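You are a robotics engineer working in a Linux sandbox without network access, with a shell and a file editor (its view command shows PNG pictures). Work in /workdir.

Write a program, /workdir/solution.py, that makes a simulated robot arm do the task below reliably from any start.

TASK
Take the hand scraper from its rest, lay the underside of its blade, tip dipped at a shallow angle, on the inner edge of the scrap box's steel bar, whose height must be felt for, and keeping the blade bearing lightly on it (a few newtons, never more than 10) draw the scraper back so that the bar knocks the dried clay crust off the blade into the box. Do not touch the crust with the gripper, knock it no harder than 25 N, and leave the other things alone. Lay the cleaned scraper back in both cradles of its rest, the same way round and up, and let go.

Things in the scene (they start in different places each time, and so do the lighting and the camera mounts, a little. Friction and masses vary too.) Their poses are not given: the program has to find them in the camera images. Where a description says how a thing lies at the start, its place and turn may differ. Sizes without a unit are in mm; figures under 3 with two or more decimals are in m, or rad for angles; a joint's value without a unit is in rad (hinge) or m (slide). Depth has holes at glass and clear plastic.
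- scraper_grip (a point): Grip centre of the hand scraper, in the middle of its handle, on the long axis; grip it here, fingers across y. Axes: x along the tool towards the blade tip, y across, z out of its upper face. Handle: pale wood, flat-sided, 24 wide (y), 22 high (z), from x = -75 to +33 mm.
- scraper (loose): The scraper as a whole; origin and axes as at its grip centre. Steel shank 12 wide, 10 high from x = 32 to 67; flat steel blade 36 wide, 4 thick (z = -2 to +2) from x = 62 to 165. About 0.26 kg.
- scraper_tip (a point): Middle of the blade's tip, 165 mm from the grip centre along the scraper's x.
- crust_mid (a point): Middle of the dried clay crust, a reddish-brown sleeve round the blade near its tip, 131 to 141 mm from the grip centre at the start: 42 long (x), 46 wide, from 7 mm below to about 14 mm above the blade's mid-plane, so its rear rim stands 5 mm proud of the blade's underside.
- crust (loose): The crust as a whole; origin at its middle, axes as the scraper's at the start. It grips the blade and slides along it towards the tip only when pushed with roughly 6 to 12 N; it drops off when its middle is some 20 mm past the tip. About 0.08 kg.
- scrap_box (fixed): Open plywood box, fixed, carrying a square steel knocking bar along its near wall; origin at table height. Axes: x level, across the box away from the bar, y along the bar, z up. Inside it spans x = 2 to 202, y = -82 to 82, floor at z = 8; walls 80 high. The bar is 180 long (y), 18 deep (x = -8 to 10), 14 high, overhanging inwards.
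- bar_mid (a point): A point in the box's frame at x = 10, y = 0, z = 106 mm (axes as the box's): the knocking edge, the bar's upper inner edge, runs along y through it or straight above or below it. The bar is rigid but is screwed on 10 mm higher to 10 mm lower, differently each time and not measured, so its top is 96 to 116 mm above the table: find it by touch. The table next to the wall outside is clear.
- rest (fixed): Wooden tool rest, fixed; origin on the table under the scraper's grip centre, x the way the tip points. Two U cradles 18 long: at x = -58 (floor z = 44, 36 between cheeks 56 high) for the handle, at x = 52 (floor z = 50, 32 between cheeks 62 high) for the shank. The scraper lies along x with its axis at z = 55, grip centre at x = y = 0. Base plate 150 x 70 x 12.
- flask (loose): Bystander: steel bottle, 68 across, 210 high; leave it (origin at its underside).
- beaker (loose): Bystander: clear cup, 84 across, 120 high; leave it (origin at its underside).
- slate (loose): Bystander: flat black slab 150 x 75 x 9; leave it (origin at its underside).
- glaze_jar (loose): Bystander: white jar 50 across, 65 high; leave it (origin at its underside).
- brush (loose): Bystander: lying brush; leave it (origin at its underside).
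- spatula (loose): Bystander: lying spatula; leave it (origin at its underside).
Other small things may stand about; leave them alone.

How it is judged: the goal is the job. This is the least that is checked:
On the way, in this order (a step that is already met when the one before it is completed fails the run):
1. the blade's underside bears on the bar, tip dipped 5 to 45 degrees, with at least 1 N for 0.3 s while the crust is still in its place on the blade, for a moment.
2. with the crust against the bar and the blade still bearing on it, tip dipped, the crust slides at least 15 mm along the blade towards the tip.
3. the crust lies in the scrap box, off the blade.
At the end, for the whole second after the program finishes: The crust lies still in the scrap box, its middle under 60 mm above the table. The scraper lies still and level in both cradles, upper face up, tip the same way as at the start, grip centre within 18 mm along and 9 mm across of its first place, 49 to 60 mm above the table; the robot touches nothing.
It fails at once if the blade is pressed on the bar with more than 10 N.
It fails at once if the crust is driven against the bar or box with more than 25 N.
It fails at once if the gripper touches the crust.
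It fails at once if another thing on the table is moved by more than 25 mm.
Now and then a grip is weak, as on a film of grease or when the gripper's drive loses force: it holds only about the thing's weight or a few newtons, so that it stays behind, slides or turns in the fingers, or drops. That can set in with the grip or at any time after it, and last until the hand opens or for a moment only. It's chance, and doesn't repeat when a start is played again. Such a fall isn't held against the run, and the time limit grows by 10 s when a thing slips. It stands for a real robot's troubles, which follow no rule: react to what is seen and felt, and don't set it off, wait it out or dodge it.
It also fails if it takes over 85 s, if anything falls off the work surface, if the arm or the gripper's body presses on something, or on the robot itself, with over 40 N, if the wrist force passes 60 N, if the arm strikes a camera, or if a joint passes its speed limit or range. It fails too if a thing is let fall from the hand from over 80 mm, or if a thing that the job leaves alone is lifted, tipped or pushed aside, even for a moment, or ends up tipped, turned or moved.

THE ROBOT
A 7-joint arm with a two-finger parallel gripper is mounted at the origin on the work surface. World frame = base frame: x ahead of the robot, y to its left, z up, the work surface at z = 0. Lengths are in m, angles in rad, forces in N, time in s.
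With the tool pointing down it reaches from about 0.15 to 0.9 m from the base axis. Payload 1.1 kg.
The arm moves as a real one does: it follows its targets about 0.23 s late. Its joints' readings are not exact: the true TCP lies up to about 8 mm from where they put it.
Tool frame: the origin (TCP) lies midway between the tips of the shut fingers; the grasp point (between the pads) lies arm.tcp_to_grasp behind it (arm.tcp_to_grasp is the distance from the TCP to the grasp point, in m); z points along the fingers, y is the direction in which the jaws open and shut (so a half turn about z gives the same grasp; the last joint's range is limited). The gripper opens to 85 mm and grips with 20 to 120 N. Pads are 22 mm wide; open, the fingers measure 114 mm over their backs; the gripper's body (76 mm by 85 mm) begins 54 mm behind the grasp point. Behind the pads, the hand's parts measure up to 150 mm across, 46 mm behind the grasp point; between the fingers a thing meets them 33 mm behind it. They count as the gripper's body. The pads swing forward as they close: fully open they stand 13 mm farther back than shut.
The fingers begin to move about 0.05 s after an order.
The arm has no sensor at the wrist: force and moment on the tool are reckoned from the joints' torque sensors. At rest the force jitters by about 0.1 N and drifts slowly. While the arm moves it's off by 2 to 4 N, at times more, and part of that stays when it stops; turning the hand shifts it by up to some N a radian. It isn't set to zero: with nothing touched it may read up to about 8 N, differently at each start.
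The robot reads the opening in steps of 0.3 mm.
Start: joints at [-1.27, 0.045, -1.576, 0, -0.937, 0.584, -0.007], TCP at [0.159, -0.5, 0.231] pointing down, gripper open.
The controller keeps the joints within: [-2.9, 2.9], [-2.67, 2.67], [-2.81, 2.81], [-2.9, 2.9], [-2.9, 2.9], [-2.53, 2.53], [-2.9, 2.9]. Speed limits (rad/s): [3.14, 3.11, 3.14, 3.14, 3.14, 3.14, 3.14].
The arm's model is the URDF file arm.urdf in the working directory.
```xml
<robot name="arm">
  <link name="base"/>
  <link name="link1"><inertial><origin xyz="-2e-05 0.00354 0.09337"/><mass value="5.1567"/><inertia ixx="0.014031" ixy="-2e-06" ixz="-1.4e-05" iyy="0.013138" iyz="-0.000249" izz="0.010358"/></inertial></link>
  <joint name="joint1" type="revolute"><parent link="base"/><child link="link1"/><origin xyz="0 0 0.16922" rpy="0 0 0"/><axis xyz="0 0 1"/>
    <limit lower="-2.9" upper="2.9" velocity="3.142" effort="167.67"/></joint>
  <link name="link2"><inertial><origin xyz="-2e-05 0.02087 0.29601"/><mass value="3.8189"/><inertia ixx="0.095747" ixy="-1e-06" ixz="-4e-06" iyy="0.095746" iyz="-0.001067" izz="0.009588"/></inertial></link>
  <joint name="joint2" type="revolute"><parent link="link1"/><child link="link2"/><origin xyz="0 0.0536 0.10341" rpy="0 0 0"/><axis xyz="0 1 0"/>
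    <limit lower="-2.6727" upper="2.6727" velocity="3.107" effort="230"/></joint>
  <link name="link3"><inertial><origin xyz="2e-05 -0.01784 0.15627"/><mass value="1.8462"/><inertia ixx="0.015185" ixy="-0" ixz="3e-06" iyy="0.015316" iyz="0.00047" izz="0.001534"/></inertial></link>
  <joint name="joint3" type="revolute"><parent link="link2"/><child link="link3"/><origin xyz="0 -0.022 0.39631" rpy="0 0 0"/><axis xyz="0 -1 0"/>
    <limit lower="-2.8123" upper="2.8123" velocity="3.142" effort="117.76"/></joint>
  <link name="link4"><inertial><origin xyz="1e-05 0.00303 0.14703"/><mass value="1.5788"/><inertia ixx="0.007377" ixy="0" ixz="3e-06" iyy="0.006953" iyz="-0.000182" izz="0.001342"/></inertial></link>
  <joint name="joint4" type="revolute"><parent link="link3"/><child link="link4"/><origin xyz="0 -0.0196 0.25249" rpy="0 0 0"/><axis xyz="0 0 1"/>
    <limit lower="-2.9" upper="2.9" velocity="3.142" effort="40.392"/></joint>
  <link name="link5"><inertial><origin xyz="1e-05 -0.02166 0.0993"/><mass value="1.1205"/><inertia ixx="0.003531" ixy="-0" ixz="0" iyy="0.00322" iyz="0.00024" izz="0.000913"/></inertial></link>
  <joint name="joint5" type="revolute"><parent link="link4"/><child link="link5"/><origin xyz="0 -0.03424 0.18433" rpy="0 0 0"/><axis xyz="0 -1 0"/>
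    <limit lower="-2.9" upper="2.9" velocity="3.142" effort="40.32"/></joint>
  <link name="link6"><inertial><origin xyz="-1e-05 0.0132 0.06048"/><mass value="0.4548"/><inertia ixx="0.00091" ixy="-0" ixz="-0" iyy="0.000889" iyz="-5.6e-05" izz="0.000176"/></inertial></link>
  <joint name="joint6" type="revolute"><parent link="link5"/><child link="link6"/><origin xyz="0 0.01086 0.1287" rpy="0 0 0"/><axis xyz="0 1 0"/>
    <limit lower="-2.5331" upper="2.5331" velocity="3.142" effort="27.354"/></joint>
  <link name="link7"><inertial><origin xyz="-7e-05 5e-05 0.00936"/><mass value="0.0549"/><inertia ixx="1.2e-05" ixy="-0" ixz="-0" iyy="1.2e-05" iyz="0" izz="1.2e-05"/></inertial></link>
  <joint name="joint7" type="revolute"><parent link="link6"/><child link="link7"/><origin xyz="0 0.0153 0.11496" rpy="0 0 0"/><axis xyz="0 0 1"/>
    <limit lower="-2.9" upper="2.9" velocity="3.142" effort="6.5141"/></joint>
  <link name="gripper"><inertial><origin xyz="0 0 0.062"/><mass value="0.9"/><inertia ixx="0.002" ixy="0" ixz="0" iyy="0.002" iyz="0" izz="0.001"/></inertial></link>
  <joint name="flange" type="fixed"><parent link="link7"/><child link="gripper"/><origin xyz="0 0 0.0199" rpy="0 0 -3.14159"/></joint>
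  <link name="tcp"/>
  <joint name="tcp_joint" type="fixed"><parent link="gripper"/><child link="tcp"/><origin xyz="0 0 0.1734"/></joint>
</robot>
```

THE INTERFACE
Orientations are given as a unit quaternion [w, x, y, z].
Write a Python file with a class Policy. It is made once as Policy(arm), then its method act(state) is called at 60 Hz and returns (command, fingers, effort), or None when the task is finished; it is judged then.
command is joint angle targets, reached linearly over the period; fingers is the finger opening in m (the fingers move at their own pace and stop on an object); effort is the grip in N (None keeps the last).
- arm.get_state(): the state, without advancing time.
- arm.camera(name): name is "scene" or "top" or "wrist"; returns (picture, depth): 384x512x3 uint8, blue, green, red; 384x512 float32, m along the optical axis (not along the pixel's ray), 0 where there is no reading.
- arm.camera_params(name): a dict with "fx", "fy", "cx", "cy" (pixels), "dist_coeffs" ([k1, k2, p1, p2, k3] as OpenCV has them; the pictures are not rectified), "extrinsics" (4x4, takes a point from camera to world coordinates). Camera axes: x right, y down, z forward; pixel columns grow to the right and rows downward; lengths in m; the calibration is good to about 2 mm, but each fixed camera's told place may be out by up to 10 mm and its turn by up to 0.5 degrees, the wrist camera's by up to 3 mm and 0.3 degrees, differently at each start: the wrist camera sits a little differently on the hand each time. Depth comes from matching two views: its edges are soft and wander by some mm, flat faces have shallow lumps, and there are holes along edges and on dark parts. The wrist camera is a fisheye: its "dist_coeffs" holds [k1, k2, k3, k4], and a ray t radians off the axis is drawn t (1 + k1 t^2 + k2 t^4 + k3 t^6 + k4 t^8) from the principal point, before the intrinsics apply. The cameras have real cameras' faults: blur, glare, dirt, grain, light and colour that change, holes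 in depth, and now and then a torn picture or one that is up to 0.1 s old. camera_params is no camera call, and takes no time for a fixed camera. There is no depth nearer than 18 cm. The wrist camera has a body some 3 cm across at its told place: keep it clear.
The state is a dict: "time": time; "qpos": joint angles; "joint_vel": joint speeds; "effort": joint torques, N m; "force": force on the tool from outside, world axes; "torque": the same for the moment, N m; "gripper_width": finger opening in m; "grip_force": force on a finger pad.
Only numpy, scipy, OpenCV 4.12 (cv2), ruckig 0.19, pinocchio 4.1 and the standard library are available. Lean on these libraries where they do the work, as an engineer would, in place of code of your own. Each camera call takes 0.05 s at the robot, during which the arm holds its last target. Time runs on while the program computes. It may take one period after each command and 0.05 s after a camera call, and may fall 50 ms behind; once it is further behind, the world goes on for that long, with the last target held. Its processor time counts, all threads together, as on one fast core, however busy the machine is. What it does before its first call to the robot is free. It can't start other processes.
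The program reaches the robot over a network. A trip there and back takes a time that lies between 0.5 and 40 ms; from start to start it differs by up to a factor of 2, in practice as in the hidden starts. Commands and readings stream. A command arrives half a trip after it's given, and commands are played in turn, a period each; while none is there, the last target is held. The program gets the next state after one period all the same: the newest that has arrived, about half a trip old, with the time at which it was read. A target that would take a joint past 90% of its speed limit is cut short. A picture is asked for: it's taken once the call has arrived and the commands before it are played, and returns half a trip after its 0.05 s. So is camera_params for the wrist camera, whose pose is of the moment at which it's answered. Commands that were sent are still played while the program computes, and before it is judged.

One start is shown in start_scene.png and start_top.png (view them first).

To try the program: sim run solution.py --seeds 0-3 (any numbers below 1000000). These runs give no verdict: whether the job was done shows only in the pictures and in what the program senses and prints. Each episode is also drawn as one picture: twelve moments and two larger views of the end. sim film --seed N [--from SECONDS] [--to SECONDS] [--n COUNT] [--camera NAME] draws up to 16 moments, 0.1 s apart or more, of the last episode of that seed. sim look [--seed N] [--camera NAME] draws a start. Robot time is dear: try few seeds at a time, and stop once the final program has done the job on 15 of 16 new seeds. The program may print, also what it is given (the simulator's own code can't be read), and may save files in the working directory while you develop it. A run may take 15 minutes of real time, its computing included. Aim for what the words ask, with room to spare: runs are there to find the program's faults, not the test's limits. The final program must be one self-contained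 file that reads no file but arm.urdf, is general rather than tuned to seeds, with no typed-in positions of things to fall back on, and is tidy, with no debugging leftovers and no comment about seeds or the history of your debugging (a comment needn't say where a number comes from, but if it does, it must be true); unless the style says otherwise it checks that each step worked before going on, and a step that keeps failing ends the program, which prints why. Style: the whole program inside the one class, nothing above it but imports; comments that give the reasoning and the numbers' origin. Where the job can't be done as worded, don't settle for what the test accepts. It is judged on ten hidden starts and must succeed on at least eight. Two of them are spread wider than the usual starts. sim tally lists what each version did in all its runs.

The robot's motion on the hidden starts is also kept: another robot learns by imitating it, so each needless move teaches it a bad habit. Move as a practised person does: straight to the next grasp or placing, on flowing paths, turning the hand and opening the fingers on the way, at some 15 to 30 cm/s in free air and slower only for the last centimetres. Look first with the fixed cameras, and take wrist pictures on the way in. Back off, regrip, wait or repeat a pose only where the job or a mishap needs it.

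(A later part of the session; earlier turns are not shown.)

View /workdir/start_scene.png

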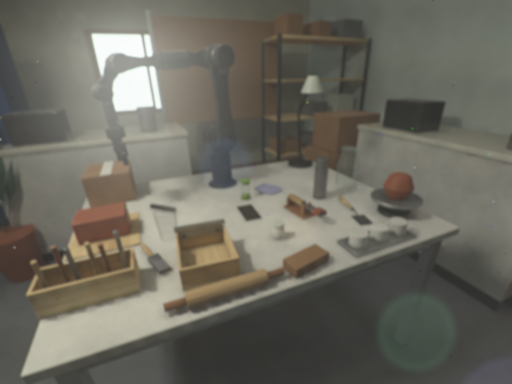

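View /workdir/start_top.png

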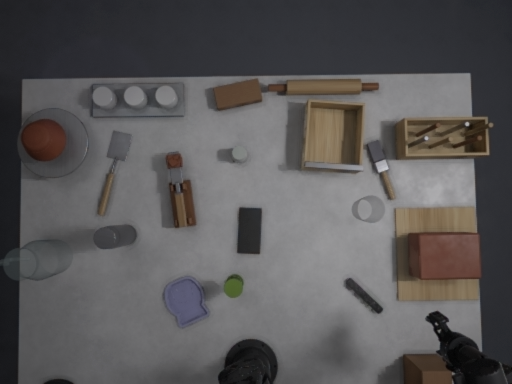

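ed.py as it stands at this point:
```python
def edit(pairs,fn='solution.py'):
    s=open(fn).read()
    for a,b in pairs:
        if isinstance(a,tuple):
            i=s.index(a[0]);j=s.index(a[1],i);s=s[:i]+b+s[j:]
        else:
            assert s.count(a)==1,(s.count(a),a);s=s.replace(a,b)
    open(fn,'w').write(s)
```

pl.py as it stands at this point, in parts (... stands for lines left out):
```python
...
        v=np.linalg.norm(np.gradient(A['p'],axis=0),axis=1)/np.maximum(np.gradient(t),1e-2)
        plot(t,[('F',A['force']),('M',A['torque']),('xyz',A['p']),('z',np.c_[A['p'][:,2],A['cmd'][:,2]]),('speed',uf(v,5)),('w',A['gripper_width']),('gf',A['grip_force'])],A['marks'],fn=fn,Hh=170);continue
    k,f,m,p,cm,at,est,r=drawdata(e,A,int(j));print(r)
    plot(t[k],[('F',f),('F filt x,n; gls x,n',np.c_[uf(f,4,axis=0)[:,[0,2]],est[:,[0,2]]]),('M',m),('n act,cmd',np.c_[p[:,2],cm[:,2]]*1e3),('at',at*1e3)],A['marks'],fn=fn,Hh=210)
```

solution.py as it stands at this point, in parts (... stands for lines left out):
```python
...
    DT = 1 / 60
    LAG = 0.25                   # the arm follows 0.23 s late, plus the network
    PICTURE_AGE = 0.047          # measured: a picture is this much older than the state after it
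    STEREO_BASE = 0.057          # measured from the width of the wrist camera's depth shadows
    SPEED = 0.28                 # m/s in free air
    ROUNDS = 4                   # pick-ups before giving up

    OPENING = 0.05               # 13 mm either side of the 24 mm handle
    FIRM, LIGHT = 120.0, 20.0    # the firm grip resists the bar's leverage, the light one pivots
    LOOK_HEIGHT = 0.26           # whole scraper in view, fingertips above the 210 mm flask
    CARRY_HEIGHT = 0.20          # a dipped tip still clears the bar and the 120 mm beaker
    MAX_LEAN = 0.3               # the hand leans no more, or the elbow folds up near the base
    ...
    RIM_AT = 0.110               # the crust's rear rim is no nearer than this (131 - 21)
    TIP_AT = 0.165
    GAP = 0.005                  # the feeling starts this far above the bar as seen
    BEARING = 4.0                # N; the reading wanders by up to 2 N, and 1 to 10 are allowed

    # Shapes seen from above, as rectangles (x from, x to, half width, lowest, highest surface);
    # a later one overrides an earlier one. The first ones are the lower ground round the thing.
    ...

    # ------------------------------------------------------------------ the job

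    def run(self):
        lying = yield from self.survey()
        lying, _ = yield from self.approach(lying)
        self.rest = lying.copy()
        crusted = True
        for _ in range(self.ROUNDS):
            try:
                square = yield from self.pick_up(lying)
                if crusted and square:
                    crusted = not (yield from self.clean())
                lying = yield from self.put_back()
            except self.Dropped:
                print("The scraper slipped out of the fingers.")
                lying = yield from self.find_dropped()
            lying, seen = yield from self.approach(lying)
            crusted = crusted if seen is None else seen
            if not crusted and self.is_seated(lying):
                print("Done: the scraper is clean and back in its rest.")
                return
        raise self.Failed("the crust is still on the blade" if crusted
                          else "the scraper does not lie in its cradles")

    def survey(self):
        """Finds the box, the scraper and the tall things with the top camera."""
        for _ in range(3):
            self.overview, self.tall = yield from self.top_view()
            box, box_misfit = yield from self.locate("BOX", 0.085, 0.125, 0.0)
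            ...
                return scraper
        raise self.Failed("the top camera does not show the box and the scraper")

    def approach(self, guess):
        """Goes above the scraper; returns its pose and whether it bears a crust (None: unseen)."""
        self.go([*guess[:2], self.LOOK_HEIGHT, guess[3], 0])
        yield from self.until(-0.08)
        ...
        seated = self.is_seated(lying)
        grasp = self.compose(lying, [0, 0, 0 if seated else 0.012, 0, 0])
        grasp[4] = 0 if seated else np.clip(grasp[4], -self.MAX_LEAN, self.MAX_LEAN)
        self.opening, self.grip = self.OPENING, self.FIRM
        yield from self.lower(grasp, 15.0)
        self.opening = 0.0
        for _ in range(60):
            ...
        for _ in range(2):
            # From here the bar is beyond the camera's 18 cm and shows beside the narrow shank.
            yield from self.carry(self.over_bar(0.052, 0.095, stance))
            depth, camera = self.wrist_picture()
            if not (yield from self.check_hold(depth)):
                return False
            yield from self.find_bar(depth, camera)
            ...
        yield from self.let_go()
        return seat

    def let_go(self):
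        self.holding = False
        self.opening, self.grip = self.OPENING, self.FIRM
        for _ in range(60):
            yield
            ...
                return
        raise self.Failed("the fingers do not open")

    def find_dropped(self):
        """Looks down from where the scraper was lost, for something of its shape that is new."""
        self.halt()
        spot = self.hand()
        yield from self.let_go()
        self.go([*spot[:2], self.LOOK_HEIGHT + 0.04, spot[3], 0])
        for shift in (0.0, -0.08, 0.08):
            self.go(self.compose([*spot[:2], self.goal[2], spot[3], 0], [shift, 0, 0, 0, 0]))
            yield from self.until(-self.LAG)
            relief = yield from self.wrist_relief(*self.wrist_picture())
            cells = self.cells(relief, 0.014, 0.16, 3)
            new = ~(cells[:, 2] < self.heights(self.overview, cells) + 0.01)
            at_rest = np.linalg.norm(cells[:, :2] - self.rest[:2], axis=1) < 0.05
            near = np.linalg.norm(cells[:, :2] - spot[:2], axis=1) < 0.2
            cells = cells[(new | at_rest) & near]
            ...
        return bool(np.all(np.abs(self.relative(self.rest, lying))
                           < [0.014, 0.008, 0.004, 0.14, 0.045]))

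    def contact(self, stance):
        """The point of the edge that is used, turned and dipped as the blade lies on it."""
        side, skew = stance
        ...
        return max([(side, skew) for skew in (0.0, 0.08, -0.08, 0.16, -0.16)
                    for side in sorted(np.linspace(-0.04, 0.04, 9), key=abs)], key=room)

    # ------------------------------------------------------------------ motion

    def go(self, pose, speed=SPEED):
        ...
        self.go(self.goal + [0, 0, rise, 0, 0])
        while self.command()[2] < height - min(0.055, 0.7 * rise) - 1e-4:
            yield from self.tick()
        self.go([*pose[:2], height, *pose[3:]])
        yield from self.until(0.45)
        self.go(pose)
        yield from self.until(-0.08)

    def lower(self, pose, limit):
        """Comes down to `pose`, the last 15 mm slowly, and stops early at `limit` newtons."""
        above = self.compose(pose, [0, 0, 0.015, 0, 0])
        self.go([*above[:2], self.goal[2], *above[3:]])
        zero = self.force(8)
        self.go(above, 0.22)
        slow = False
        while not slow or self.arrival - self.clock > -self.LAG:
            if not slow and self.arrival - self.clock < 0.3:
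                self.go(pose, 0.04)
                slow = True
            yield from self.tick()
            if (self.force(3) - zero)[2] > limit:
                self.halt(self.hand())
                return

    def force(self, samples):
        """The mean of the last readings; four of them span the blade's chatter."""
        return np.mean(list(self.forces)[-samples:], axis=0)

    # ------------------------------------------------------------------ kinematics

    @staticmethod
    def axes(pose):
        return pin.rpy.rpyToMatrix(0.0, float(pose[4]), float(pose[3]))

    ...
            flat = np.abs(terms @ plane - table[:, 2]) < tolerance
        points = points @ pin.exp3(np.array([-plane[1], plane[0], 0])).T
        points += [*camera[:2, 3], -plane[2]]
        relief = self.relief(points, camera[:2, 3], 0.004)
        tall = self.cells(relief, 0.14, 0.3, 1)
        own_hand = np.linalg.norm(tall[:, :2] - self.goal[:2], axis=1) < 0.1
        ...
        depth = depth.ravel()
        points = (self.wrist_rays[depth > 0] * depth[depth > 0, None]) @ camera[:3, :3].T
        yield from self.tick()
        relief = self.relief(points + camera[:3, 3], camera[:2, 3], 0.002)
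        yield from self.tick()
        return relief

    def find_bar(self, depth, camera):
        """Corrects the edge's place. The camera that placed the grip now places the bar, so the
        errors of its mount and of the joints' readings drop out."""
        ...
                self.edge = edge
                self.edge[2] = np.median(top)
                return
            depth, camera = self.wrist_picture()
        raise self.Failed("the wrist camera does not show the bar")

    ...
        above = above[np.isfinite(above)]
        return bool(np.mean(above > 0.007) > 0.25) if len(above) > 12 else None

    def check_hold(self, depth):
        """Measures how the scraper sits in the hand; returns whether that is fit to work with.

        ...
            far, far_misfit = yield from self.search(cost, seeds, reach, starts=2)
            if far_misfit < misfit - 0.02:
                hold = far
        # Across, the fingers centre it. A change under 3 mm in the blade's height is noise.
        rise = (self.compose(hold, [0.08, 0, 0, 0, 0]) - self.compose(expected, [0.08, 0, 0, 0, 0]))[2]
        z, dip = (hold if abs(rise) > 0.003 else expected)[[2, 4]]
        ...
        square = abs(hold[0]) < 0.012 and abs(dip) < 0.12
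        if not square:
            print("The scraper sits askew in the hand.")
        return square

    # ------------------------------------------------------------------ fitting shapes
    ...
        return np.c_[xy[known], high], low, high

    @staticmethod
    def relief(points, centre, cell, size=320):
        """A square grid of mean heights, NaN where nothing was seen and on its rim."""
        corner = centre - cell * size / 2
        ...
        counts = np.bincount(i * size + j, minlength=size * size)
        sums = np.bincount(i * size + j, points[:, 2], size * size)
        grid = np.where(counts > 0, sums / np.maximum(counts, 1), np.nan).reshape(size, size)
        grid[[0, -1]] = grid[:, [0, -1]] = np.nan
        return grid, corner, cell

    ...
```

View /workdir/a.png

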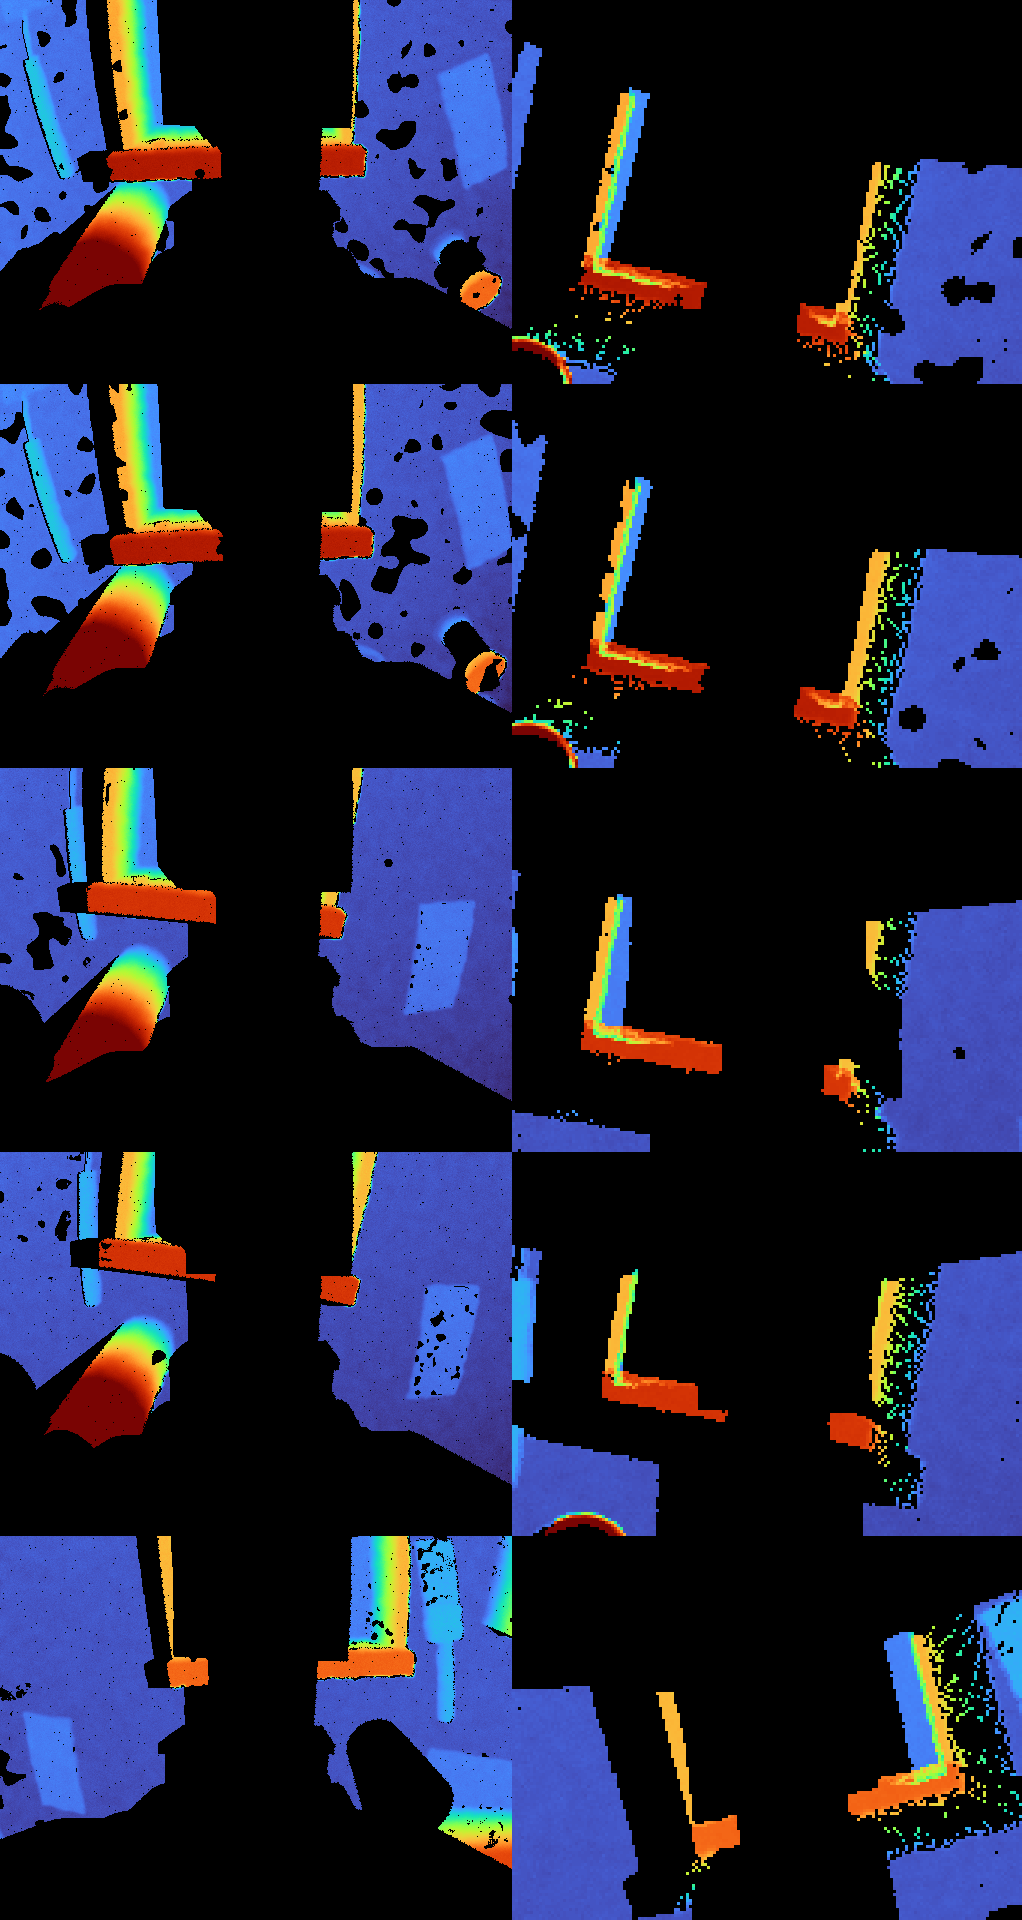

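```bash
cd /workdir; python3 - <<'E'
from ed import edit
edit([
("STEREO_BASE = 0.057 ","STEREO_BASE = 0.053 "),
(("    FIRM, LIGHT =","    LOOK_HEIGHT"),'''    FIRM = 120.0                 # N of grip, against the bar's leverage
    MEDIUM = 50.0                # in the rest, as the pads push down with a fifth of the grip
    LIGHT = 20.0                 # lets the scraper pivot
'''),
("    BEARING = 4.0                # N; the reading wanders by up to 2 N, and 1 to 10 are allowed\n",
 "    BEARING = 4.0                # N; the reading wanders by up to 2 N, and 1 to 10 are allowed\n"
 "    FLEX = 0.0022                # measured: lift of the blade per N of push, per m of its length\n"),
(("    def run(self)","    def survey"),'''    def run(self):
        guess = yield from self.survey()
        lying, _ = yield from self.look_at(guess, onward=guess + [0, 0, 0.05, 0, 0])
        self.rest = lying.copy()
        crusted = True
        for _ in range(self.ROUNDS):
            try:
                square = yield from self.pick_up(lying)
                if crusted and square:
                    crusted = not (yield from self.clean())
                guess = yield from self.put_back()
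            except self.Dropped:
                print("The scraper slipped out of the fingers.")
                self.halt()
                yield from self.let_go()
                guess = yield from self.find_lost(self.hand())
            lying, seen = yield from self.look_at(guess)
            crusted = crusted if seen is None else seen
            if not crusted and self.is_seated(lying):
                print("Done: the scraper is clean and back in its rest.")
                return
        raise self.Failed("the crust is still on the blade" if crusted
                          else "the scraper does not lie in its cradles")

'''),
(("    def approach(self","    def draw("),'''    def look_at(self, guess, onward=None):
        """Goes above the scraper; returns its pose and whether it bears a crust (None: unseen)."""
        for attempt in range(4):
            if attempt == 2:
                guess = yield from self.find_lost(guess)
            self.go([*guess[:2], self.LOOK_HEIGHT, guess[3], 0])
            picture = yield from self.glance(None if attempt else onward, 0.22)
            relief = yield from self.wrist_relief(*picture)
            seeds = self.around(guess, x=(0.024, 9), y=(0.018, 7), z=(0.008, 3), yaw=(0.05, 3))
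            pose, misfit = yield from self.search(self.relief_cost("SCRAPER", relief, 0.004), seeds,
                                                  [0.02, 0.006, 0.006, 0.08, 0.08])
            if misfit < 0.18:
                return pose, self.sees_crust(relief, pose)
        raise self.Failed("the wrist camera does not show the scraper where it should lie")

    def pick_up(self, lying):
        """Grips the handle and lifts it a little; returns whether it sits square in the hand."""
        # Off the rest there may be something right under the handle, so the fingertips, 19 mm
        # beyond the grasp point, stay 4 mm above its underside.
        seated = self.is_seated(lying)
        grasp = self.compose(lying, [0, 0, 0 if seated else 0.012, 0, 0])
        grasp[4] = 0 if seated else np.clip(grasp[4], -self.MAX_LEAN, self.MAX_LEAN)
        self.opening, self.grip = self.OPENING, self.MEDIUM
        yield from self.lower(grasp, 15.0, 0.06 if seated else 0.035)
        self.opening = 0.0
        for _ in range(60):
            yield
            if self.state["grip_force"] > 0.5 * self.MEDIUM:
                break
        self.hold = self.relative(self.goal, lying)
        self.holding = True
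        # The blade's shoulders lie only 1 mm ahead of the front cradle: ease them off it.
        start = self.goal[2]
        self.go(self.compose(self.goal, [0.003, 0, 0, 0, 0]))
        self.go(self.goal + [0, 0, 0.06, 0, 0], 0.09)
        # 35 mm up, the table is far enough from the camera to show round the blade.
        while self.hand()[2] < start + 0.035 and self.arrival - self.clock > -self.LAG:
            if self.hand()[2] > start + 0.004:
                self.grip = self.FIRM
            yield from self.tick()
        return (yield from self.check_hold(self.wrist_picture()[0], trusted=False))

    def clean(self):
        """Carries the scraper to the bar and draws it; returns whether the crust came off."""
        for _ in range(3):
            side = self.roomiest_side()
            # From here the bar is beyond the camera's 18 cm and shows beside the narrow shank.
            hover = self.over_bar(0.052, 0.095, side)
            yield from self.carry(hover)
            depth, camera = yield from self.glance(self.over_bar(0.068, 0.05, side), 0.1)
            if not (yield from self.check_hold(depth)):
                return False
            yield from self.find_bar(depth, camera, hover)
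            self.go(self.over_bar(self.TOUCH_AT, self.GAP, side), 0.1)
            yield from self.until(0.0)
            if (yield from self.draw(side)):
                return True
        return False

'''),
(("    def draw(","    def let_go"),'''    def draw(self, side):
        """Feels for the bar and draws the blade over it; returns whether the crust came off.

        The hand is drawing back slowly all the while it feels: reversing the shoulder joint
        against its friction makes the hand dip by 2 to 4 mm, too much with the blade on the bar.
        """
        contact = self.contact(side)
        along, _, normal = self.axes(contact).T
        speed, last = 0.004, self.TOUCH_AT
        for _ in range(24):
            self.goal[:3] -= along * speed * self.DT
            yield from self.tick()
        zero = self.force(10)
        sunk = flex = borne = pushed = 0.0
        limit = self.GAP + 0.008
        while True:
            load = self.force(4) - zero
            bearing, push = load @ normal, load @ along
            at = (contact - self.compose(self.hand(), self.hold))[:3] @ along
            if bearing > 0.6 * self.BEARING:
                limit = limit if borne else sunk + 0.009
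                borne += self.DT
            on_crust = push > 4.0 and at > self.RIM_AT - 0.005
            pushed += at - last if on_crust else 0.0
            last = at
            if not on_crust and at > self.TIP_AT - 0.005:
                return pushed > 0.02 or None
            if sunk > limit or at > self.TIP_AT + 0.03 or push > 21:
                print("The blade does not run on the bar as it should.")
                return False

            if at < self.TIP_AT - 0.015:
                # The bar's upright face pushes the dipped crust partly upwards; that share of
                # the force does not come through the blade.
                wanted = self.BEARING + (push * np.tan(self.DIP) if on_crust else 0.0)
                # The contact measures 3 N/mm. 0.7 mm/s per N then closes the loop at 2 rad/s,
                # which the arm's lag allows; an overload is backed off harder.
                sink = 0.0007 * min(wanted - bearing, self.BEARING) - 0.001 * max(bearing - 8, 0)
                # The push bends the wrist back and would lift the blade off: follow that at once.
                follow = self.FLEX * at * max(push, 0.0) - flex
            else:
                # The wrist springs back when the crust lets go, so ease off by 2 mm before.
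                sink, follow = -0.15 * speed, 0.0
            if borne > 0.6:
                pace = 0.016 if pushed > 0.004 else 0.007
            else:
                pace = 0.004 if at < self.RIM_AT - 0.008 else 0.0
            speed += np.clip(pace - speed, -0.02 * self.DT, 0.02 * self.DT)
            sunk += sink * self.DT
            flex += follow
            self.goal[:3] -= along * speed * self.DT + normal * (sink * self.DT + follow)
            yield from self.tick()

    def put_back(self):
        """Lays the scraper in the rest and lets go; returns where it should now lie."""
        # 4 mm forward is midway between the blade's shoulders and the handle's end fouling the
        # front cradle.
        seat = self.compose(self.rest, [0.004, 0, 0, 0, 0])

        def hand_above(height):
            lean = np.clip(self.hold[4], -self.MAX_LEAN, self.MAX_LEAN)
            return self.hand_for(seat + [0, 0, height, 0, self.hold[4] - lean])

        if np.linalg.norm((self.goal - seat)[:2]) > 0.03:
            yield from self.carry(hand_above(self.CARRY_HEIGHT - seat[2]))
            depth, _ = yield from self.glance(hand_above(0.07), 0.15, lead=0.3)
            yield from self.check_hold(depth)
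        # What the hand cannot make up by leaning, the cradles turn level in a light grip.
        turned = abs(self.hold[4]) > self.MAX_LEAN
        self.grip = self.LIGHT if turned else self.MEDIUM
        yield from self.lower(hand_above(0.0), 20.0 if turned else 10.0, 0.05)
        yield from self.let_go()
        return seat

'''),
("pushed > 0.02 or None","pushed > 0.01"),
("        self.opening, self.grip = self.OPENING, self.FIRM\n        for _ in range(60):","        self.opening = self.OPENING\n        for _ in range(60):"),
(("    def find_dropped","        self.go([*spot[:2], self.LOOK"),'''    def find_lost(self, spot):
        """Looks down on where the scraper was lost, for something of its shape that is new."""
'''),
("        self.go([*spot[:2], self.LOOK_HEIGHT + 0.04, spot[3], 0])\n","        self.go([*self.goal[:2], self.LOOK_HEIGHT + 0.04, self.goal[3], 0])\n"),
("at_rest = np.linalg.norm(cells[:, :2] - self.rest[:2], axis=1) < 0.05","at_rest = np.linalg.norm(cells[:, :2] - self.rest[:2], axis=1) < 0.05"),
("        lying, _ = yield from self.look_at(guess, onward","        self.rest = guess\n        lying, _ = yield from self.look_at(guess, onward"),
(("    def contact(","    # ------------------------------------------------------------------ motion"),'''    def contact(self, side):
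        """The point of the edge that is used, dipped as the blade lies on it. The blade lies
        square to the bar: a crust that is pushed at one corner cocks and jams."""
        return self.compose(self.edge, [0, side, 0, 0, self.DIP])

    def over_bar(self, at, gap, side):
        """The hand's pose with the bar's edge `gap` under the blade's underside at x = `at`."""
        return self.hand_for(self.compose(self.contact(side), [-at, 0, gap + 0.002, 0, 0]))

    def roomiest_side(self):
        """The least shift along the bar that keeps the drawn hand clear of tall things."""
        def room(side):
            ends = [self.compose(self.contact(side), [x, 0, 0, 0, 0]) for x in (-0.03, -0.17)]
            # The hand reaches up to 75 mm to either side; 25 more cover the top camera's errors.
            return min(self.distances(self.tall, *ends).min(initial=1.0), 0.1)
        # Within 48 mm of the middle the crust stays 11 mm from the box's walls.
        return max(sorted(np.linspace(-0.048, 0.048, 13), key=abs), key=room)

'''),
(("        self.go([*pose[:2], height","    def force("),'''        self.go([*pose[:2], height, *pose[3:]])
        yield from self.until(0.45)
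        self.go(pose)

    def glance(self, onward, speed, lead=0.1):
        """Takes a wrist picture in the bend between the present stroke and the one to `onward`,
        where the hand is slowest, so that neither the pause nor a late picture matters much."""
        yield from self.until(lead)
        if onward is not None:
            self.go(onward, speed)
        for _ in range(11):
            yield from self.tick()
        return self.wrist_picture()

    def lower(self, pose, limit, speed):
        """Comes down to `pose`, the last 30 mm at `speed`, and stops early at `limit` newtons."""
        zero = self.force(8)
        self.go(self.compose(pose, [0, 0, 0.03, 0, 0]), 0.2)
        slow = False
        while not slow or self.arrival - self.clock > -self.LAG:
            if not slow and self.arrival - self.clock < 0.25:
                self.go(pose, speed)
                slow = True
            yield from self.tick()
            if (self.force(3) - zero)[2] > limit:
                self.halt(self.hand())
                return

'''),
("        relief = self.relief(points, camera[:2, 3], 0.004)","        relief = self.relief(points, camera[:2, 3], 0.004, noisy=True)"),
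("camera[:2, 3], 0.002)","camera[:2, 3], 0.002, noisy=False)"),
("def find_bar(self, depth, camera):","def find_bar(self, depth, camera, hover):"),
("            depth, camera = self.wrist_picture()\n        raise","            self.go(hover)\n            depth, camera = yield from self.glance(None, 0.0)\n        raise"),
("def check_hold(self, depth):","def check_hold(self, depth, trusted=True):"),
(("        # Across, the fingers centre it.","        return square"),'''        square = abs(hold[0]) < 0.012 and abs(hold[4]) < 0.12
        # Across, the fingers centre it. A change under 4 mm in the blade's height is noise, as is
        # any small change in a picture that is not trusted.
        rise = (self.compose(hold, [0.08, 0, 0, 0, 0]) - self.compose(expected, [0.08, 0, 0, 0, 0]))[2]
        if not square or trusted:
            z, dip = (hold if abs(rise) > 0.004 else expected)[[2, 4]]
            self.hold = np.array([hold[0], 0, z, 0, dip])
        if not square:
            print("The scraper sits askew in the hand.")
'''),
(("    def relief(points","        grid[[0, -1]]"),'''    def relief(points, centre, cell, noisy, size=320):
        """A square grid of heights, NaN where nothing was seen and on its rim. A cell takes its
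        highest point, which keeps overhangs sharp, or the mean if the points are noisy."""
        corner = centre - cell * size / 2
        i, j = np.clip(((points[:, :2] - corner) / cell).astype(int), 0, size - 1).T
        index = i * size + j
        counts = np.bincount(index, minlength=size * size)
        if noisy:
            grid = np.bincount(index, points[:, 2], size * size) / np.maximum(counts, 1)
        else:
            grid = np.full(size * size, -1.0)
            np.maximum.at(grid, index, points[:, 2])
        grid = np.where(counts > 0, grid, np.nan).reshape(size, size)
'''),
])
E
sed -i "s/'approach'/'look_at'/g;s/ approach / look_at /;s/find_dropped/find_lost/g" wrap.txt pl.py
python3 - <<'E'
from ed import edit
edit([("s.pics.append((s.state['time'],s.ph,r))","s.pics.append((s.state['time'],s.ph,r))")],'wrap.txt')
edit([("('n act,cmd',np.c_[p[:,2],cm[:,2]]*1e3)","('n act,cmd',np.clip(np.c_[p[:,2],cm[:,2]]*1e3,-20,10))")],'pl.py')
E
cat solution.py wrap.txt > dev.py; sim run dev.py --seeds 0-3; python3 pl.py b2f71e 546fac 689156
```

View /workdir/a.png

View /workdir/b.png

View /workdir/c.png

```text
seed 0: ran (27.69 s)
  peaks (forces smoothed over 0.04 s; joint_speed as a share of its limit): {'wrist_N': 11.93, 'joint_speed': 0.26}
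  printed:
    0.7 locate    0.039
    1.0 locate    0.029
    3.7 look_at (array([ 0.4617, -0.0948,  0.0607,  0.1466, -0.0117]), True)   0.062
    6.8 check_hold True [ 0.      0.      0.      0.     -0.6696] [-1.5532 -0.4938 -0.1286 -0.1093  1.1899] 0.051
    9.3 check_hold True [-1.4299  0.      0.      0.     -0.6696] [-1.4299 -0.5552  0.4957 -0.0913  1.2457] 0.015
    9.4 find_bar None [ 0.5079  0.2793  0.1208 -0.2175  0.    ]  0.125
    20.7 draw True   0.125
    23.1 check_hold True [-1.2947  0.      0.      0.     -0.6696] [-1.2947 -0.0544 -0.5472 -0.1149 -0.7167] 0.024
    26.4 look_at (array([ 0.4654, -0.0943,  0.0614,  0.1504, -0.0119]), False)   0.058
    Done: the scraper is clean and back in its rest.
    id b2f71e
seed 1: ran (30.4 s)
  peaks (forces smoothed over 0.04 s; joint_speed as a share of its limit): {'wrist_N': 13.8, 'joint_speed': 0.27}
  printed:
    0.7 locate    0.040
    1.0 locate    0.034
    4.9 look_at (array([ 0.4693,  0.3126,  0.0594, -0.0162, -0.0111]), True)   0.067
    8.0 check_hold True [ 0.      0.      0.      0.     -0.6378] [-0.5307  1.3579  0.1792 -0.281   0.9291] 0.043
    11.4 check_hold True [-0.8208  0.      0.      0.     -0.6378] [-0.8208  1.476  -1.1445 -0.3428 -0.3996] 0.016
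    11.5 find_bar None [ 0.6042 -0.2738  0.1012  0.2571  0.    ]  0.114
    22.6 draw True   0.114
    25.8 check_hold True [-0.9313  0.      0.      0.     -0.6378] [-0.9313  2.7433  0.5236 -0.2009 -1.2036] 0.009
    29.1 look_at (array([ 0.4738,  0.3168,  0.0599,  0.0015, -0.0103]), False)   0.061
    Done: the scraper is clean and back in its rest.
    id 546fac
seed 2: ran (28.11 s)
  peaks (forces smoothed over 0.04 s; joint_speed as a share of its limit): {'wrist_N': 11.51, 'joint_speed': 0.2}
  printed:
    0.7 locate    0.038
    1.0 locate    0.037
    3.1 look_at (array([ 0.4495, -0.2984,  0.058 , -0.2088, -0.0138]), True)   0.054
    6.0 check_hold True [ 0.      0.      0.      0.     -0.7882] [-1.2359  0.2286 -0.7573  0.1157 -0.2004] 0.037
    9.2 check_hold True [-1.074   0.      0.      0.     -0.7882] [-1.074   0.5095 -0.5288 -0.0002 -0.4255] 0.010
    9.4 find_bar None [ 0.5367  0.2873  0.1131 -0.1828  0.    ]  0.115
    20.5 draw True   0.115
    23.5 check_hold True [-0.8958  0.      0.      0.     -0.7882] [-0.8958  0.6282  0.2698 -0.1512 -1.3163] 0.007
    26.8 look_at (array([ 0.4533, -0.2997,  0.0583, -0.2102, -0.0128]), False)   0.054
    Done: the scraper is clean and back in its rest.
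    id 689156
seed 3: ran (29.22 s)
  peaks (forces smoothed over 0.04 s; joint_speed as a share of its limit): {'wrist_N': 12.5, 'joint_speed': 0.24}
  printed:
    0.7 locate    0.042
    1.0 locate    0.030
    4.6 look_at (array([ 0.504 ,  0.1851,  0.0603, -0.15  , -0.0104]), True)   0.063
    7.5 check_hold True [ 0.      0.      0.      0.     -0.5941] [ 0.9268 -0.3594  1.7729 -0.2171  2.139 ] 0.042
    10.3 check_hold True [ 0.4918  0.      0.      0.     -0.5941] [ 0.4918  0.0565  1.6141 -0.2859  1.7132] 0.017
    10.4 find_bar None [ 0.5701 -0.2525  0.1034  0.0627  0.    ]  0.109
    22.0 draw True   0.109
    24.6 check_hold True [ 0.4886  0.      0.      0.     -0.5941] [ 0.4886  0.4348  0.208   0.0422 -0.6721] 0.008
    27.9 look_at (array([ 0.5076,  0.1861,  0.0628, -0.1562, -0.0116]), False)   0.060
    Done: the scraper is clean and back in its rest.
    id 2987ca
seed 0 drawn, picture: /workdir/pics/film_22_0.png
seed 1 drawn, picture: /workdir/pics/film_22_1.png
seed 2 drawn, picture: /workdir/pics/film_22_2.png
seed 3 drawn, picture: /workdir/pics/film_22_3.png
4 run
[ 0.0081  0.0462 -0.1677]
[ 0.0773 -0.0262 -0.0303]
[-0.0091 -0.0684  0.0238]
```

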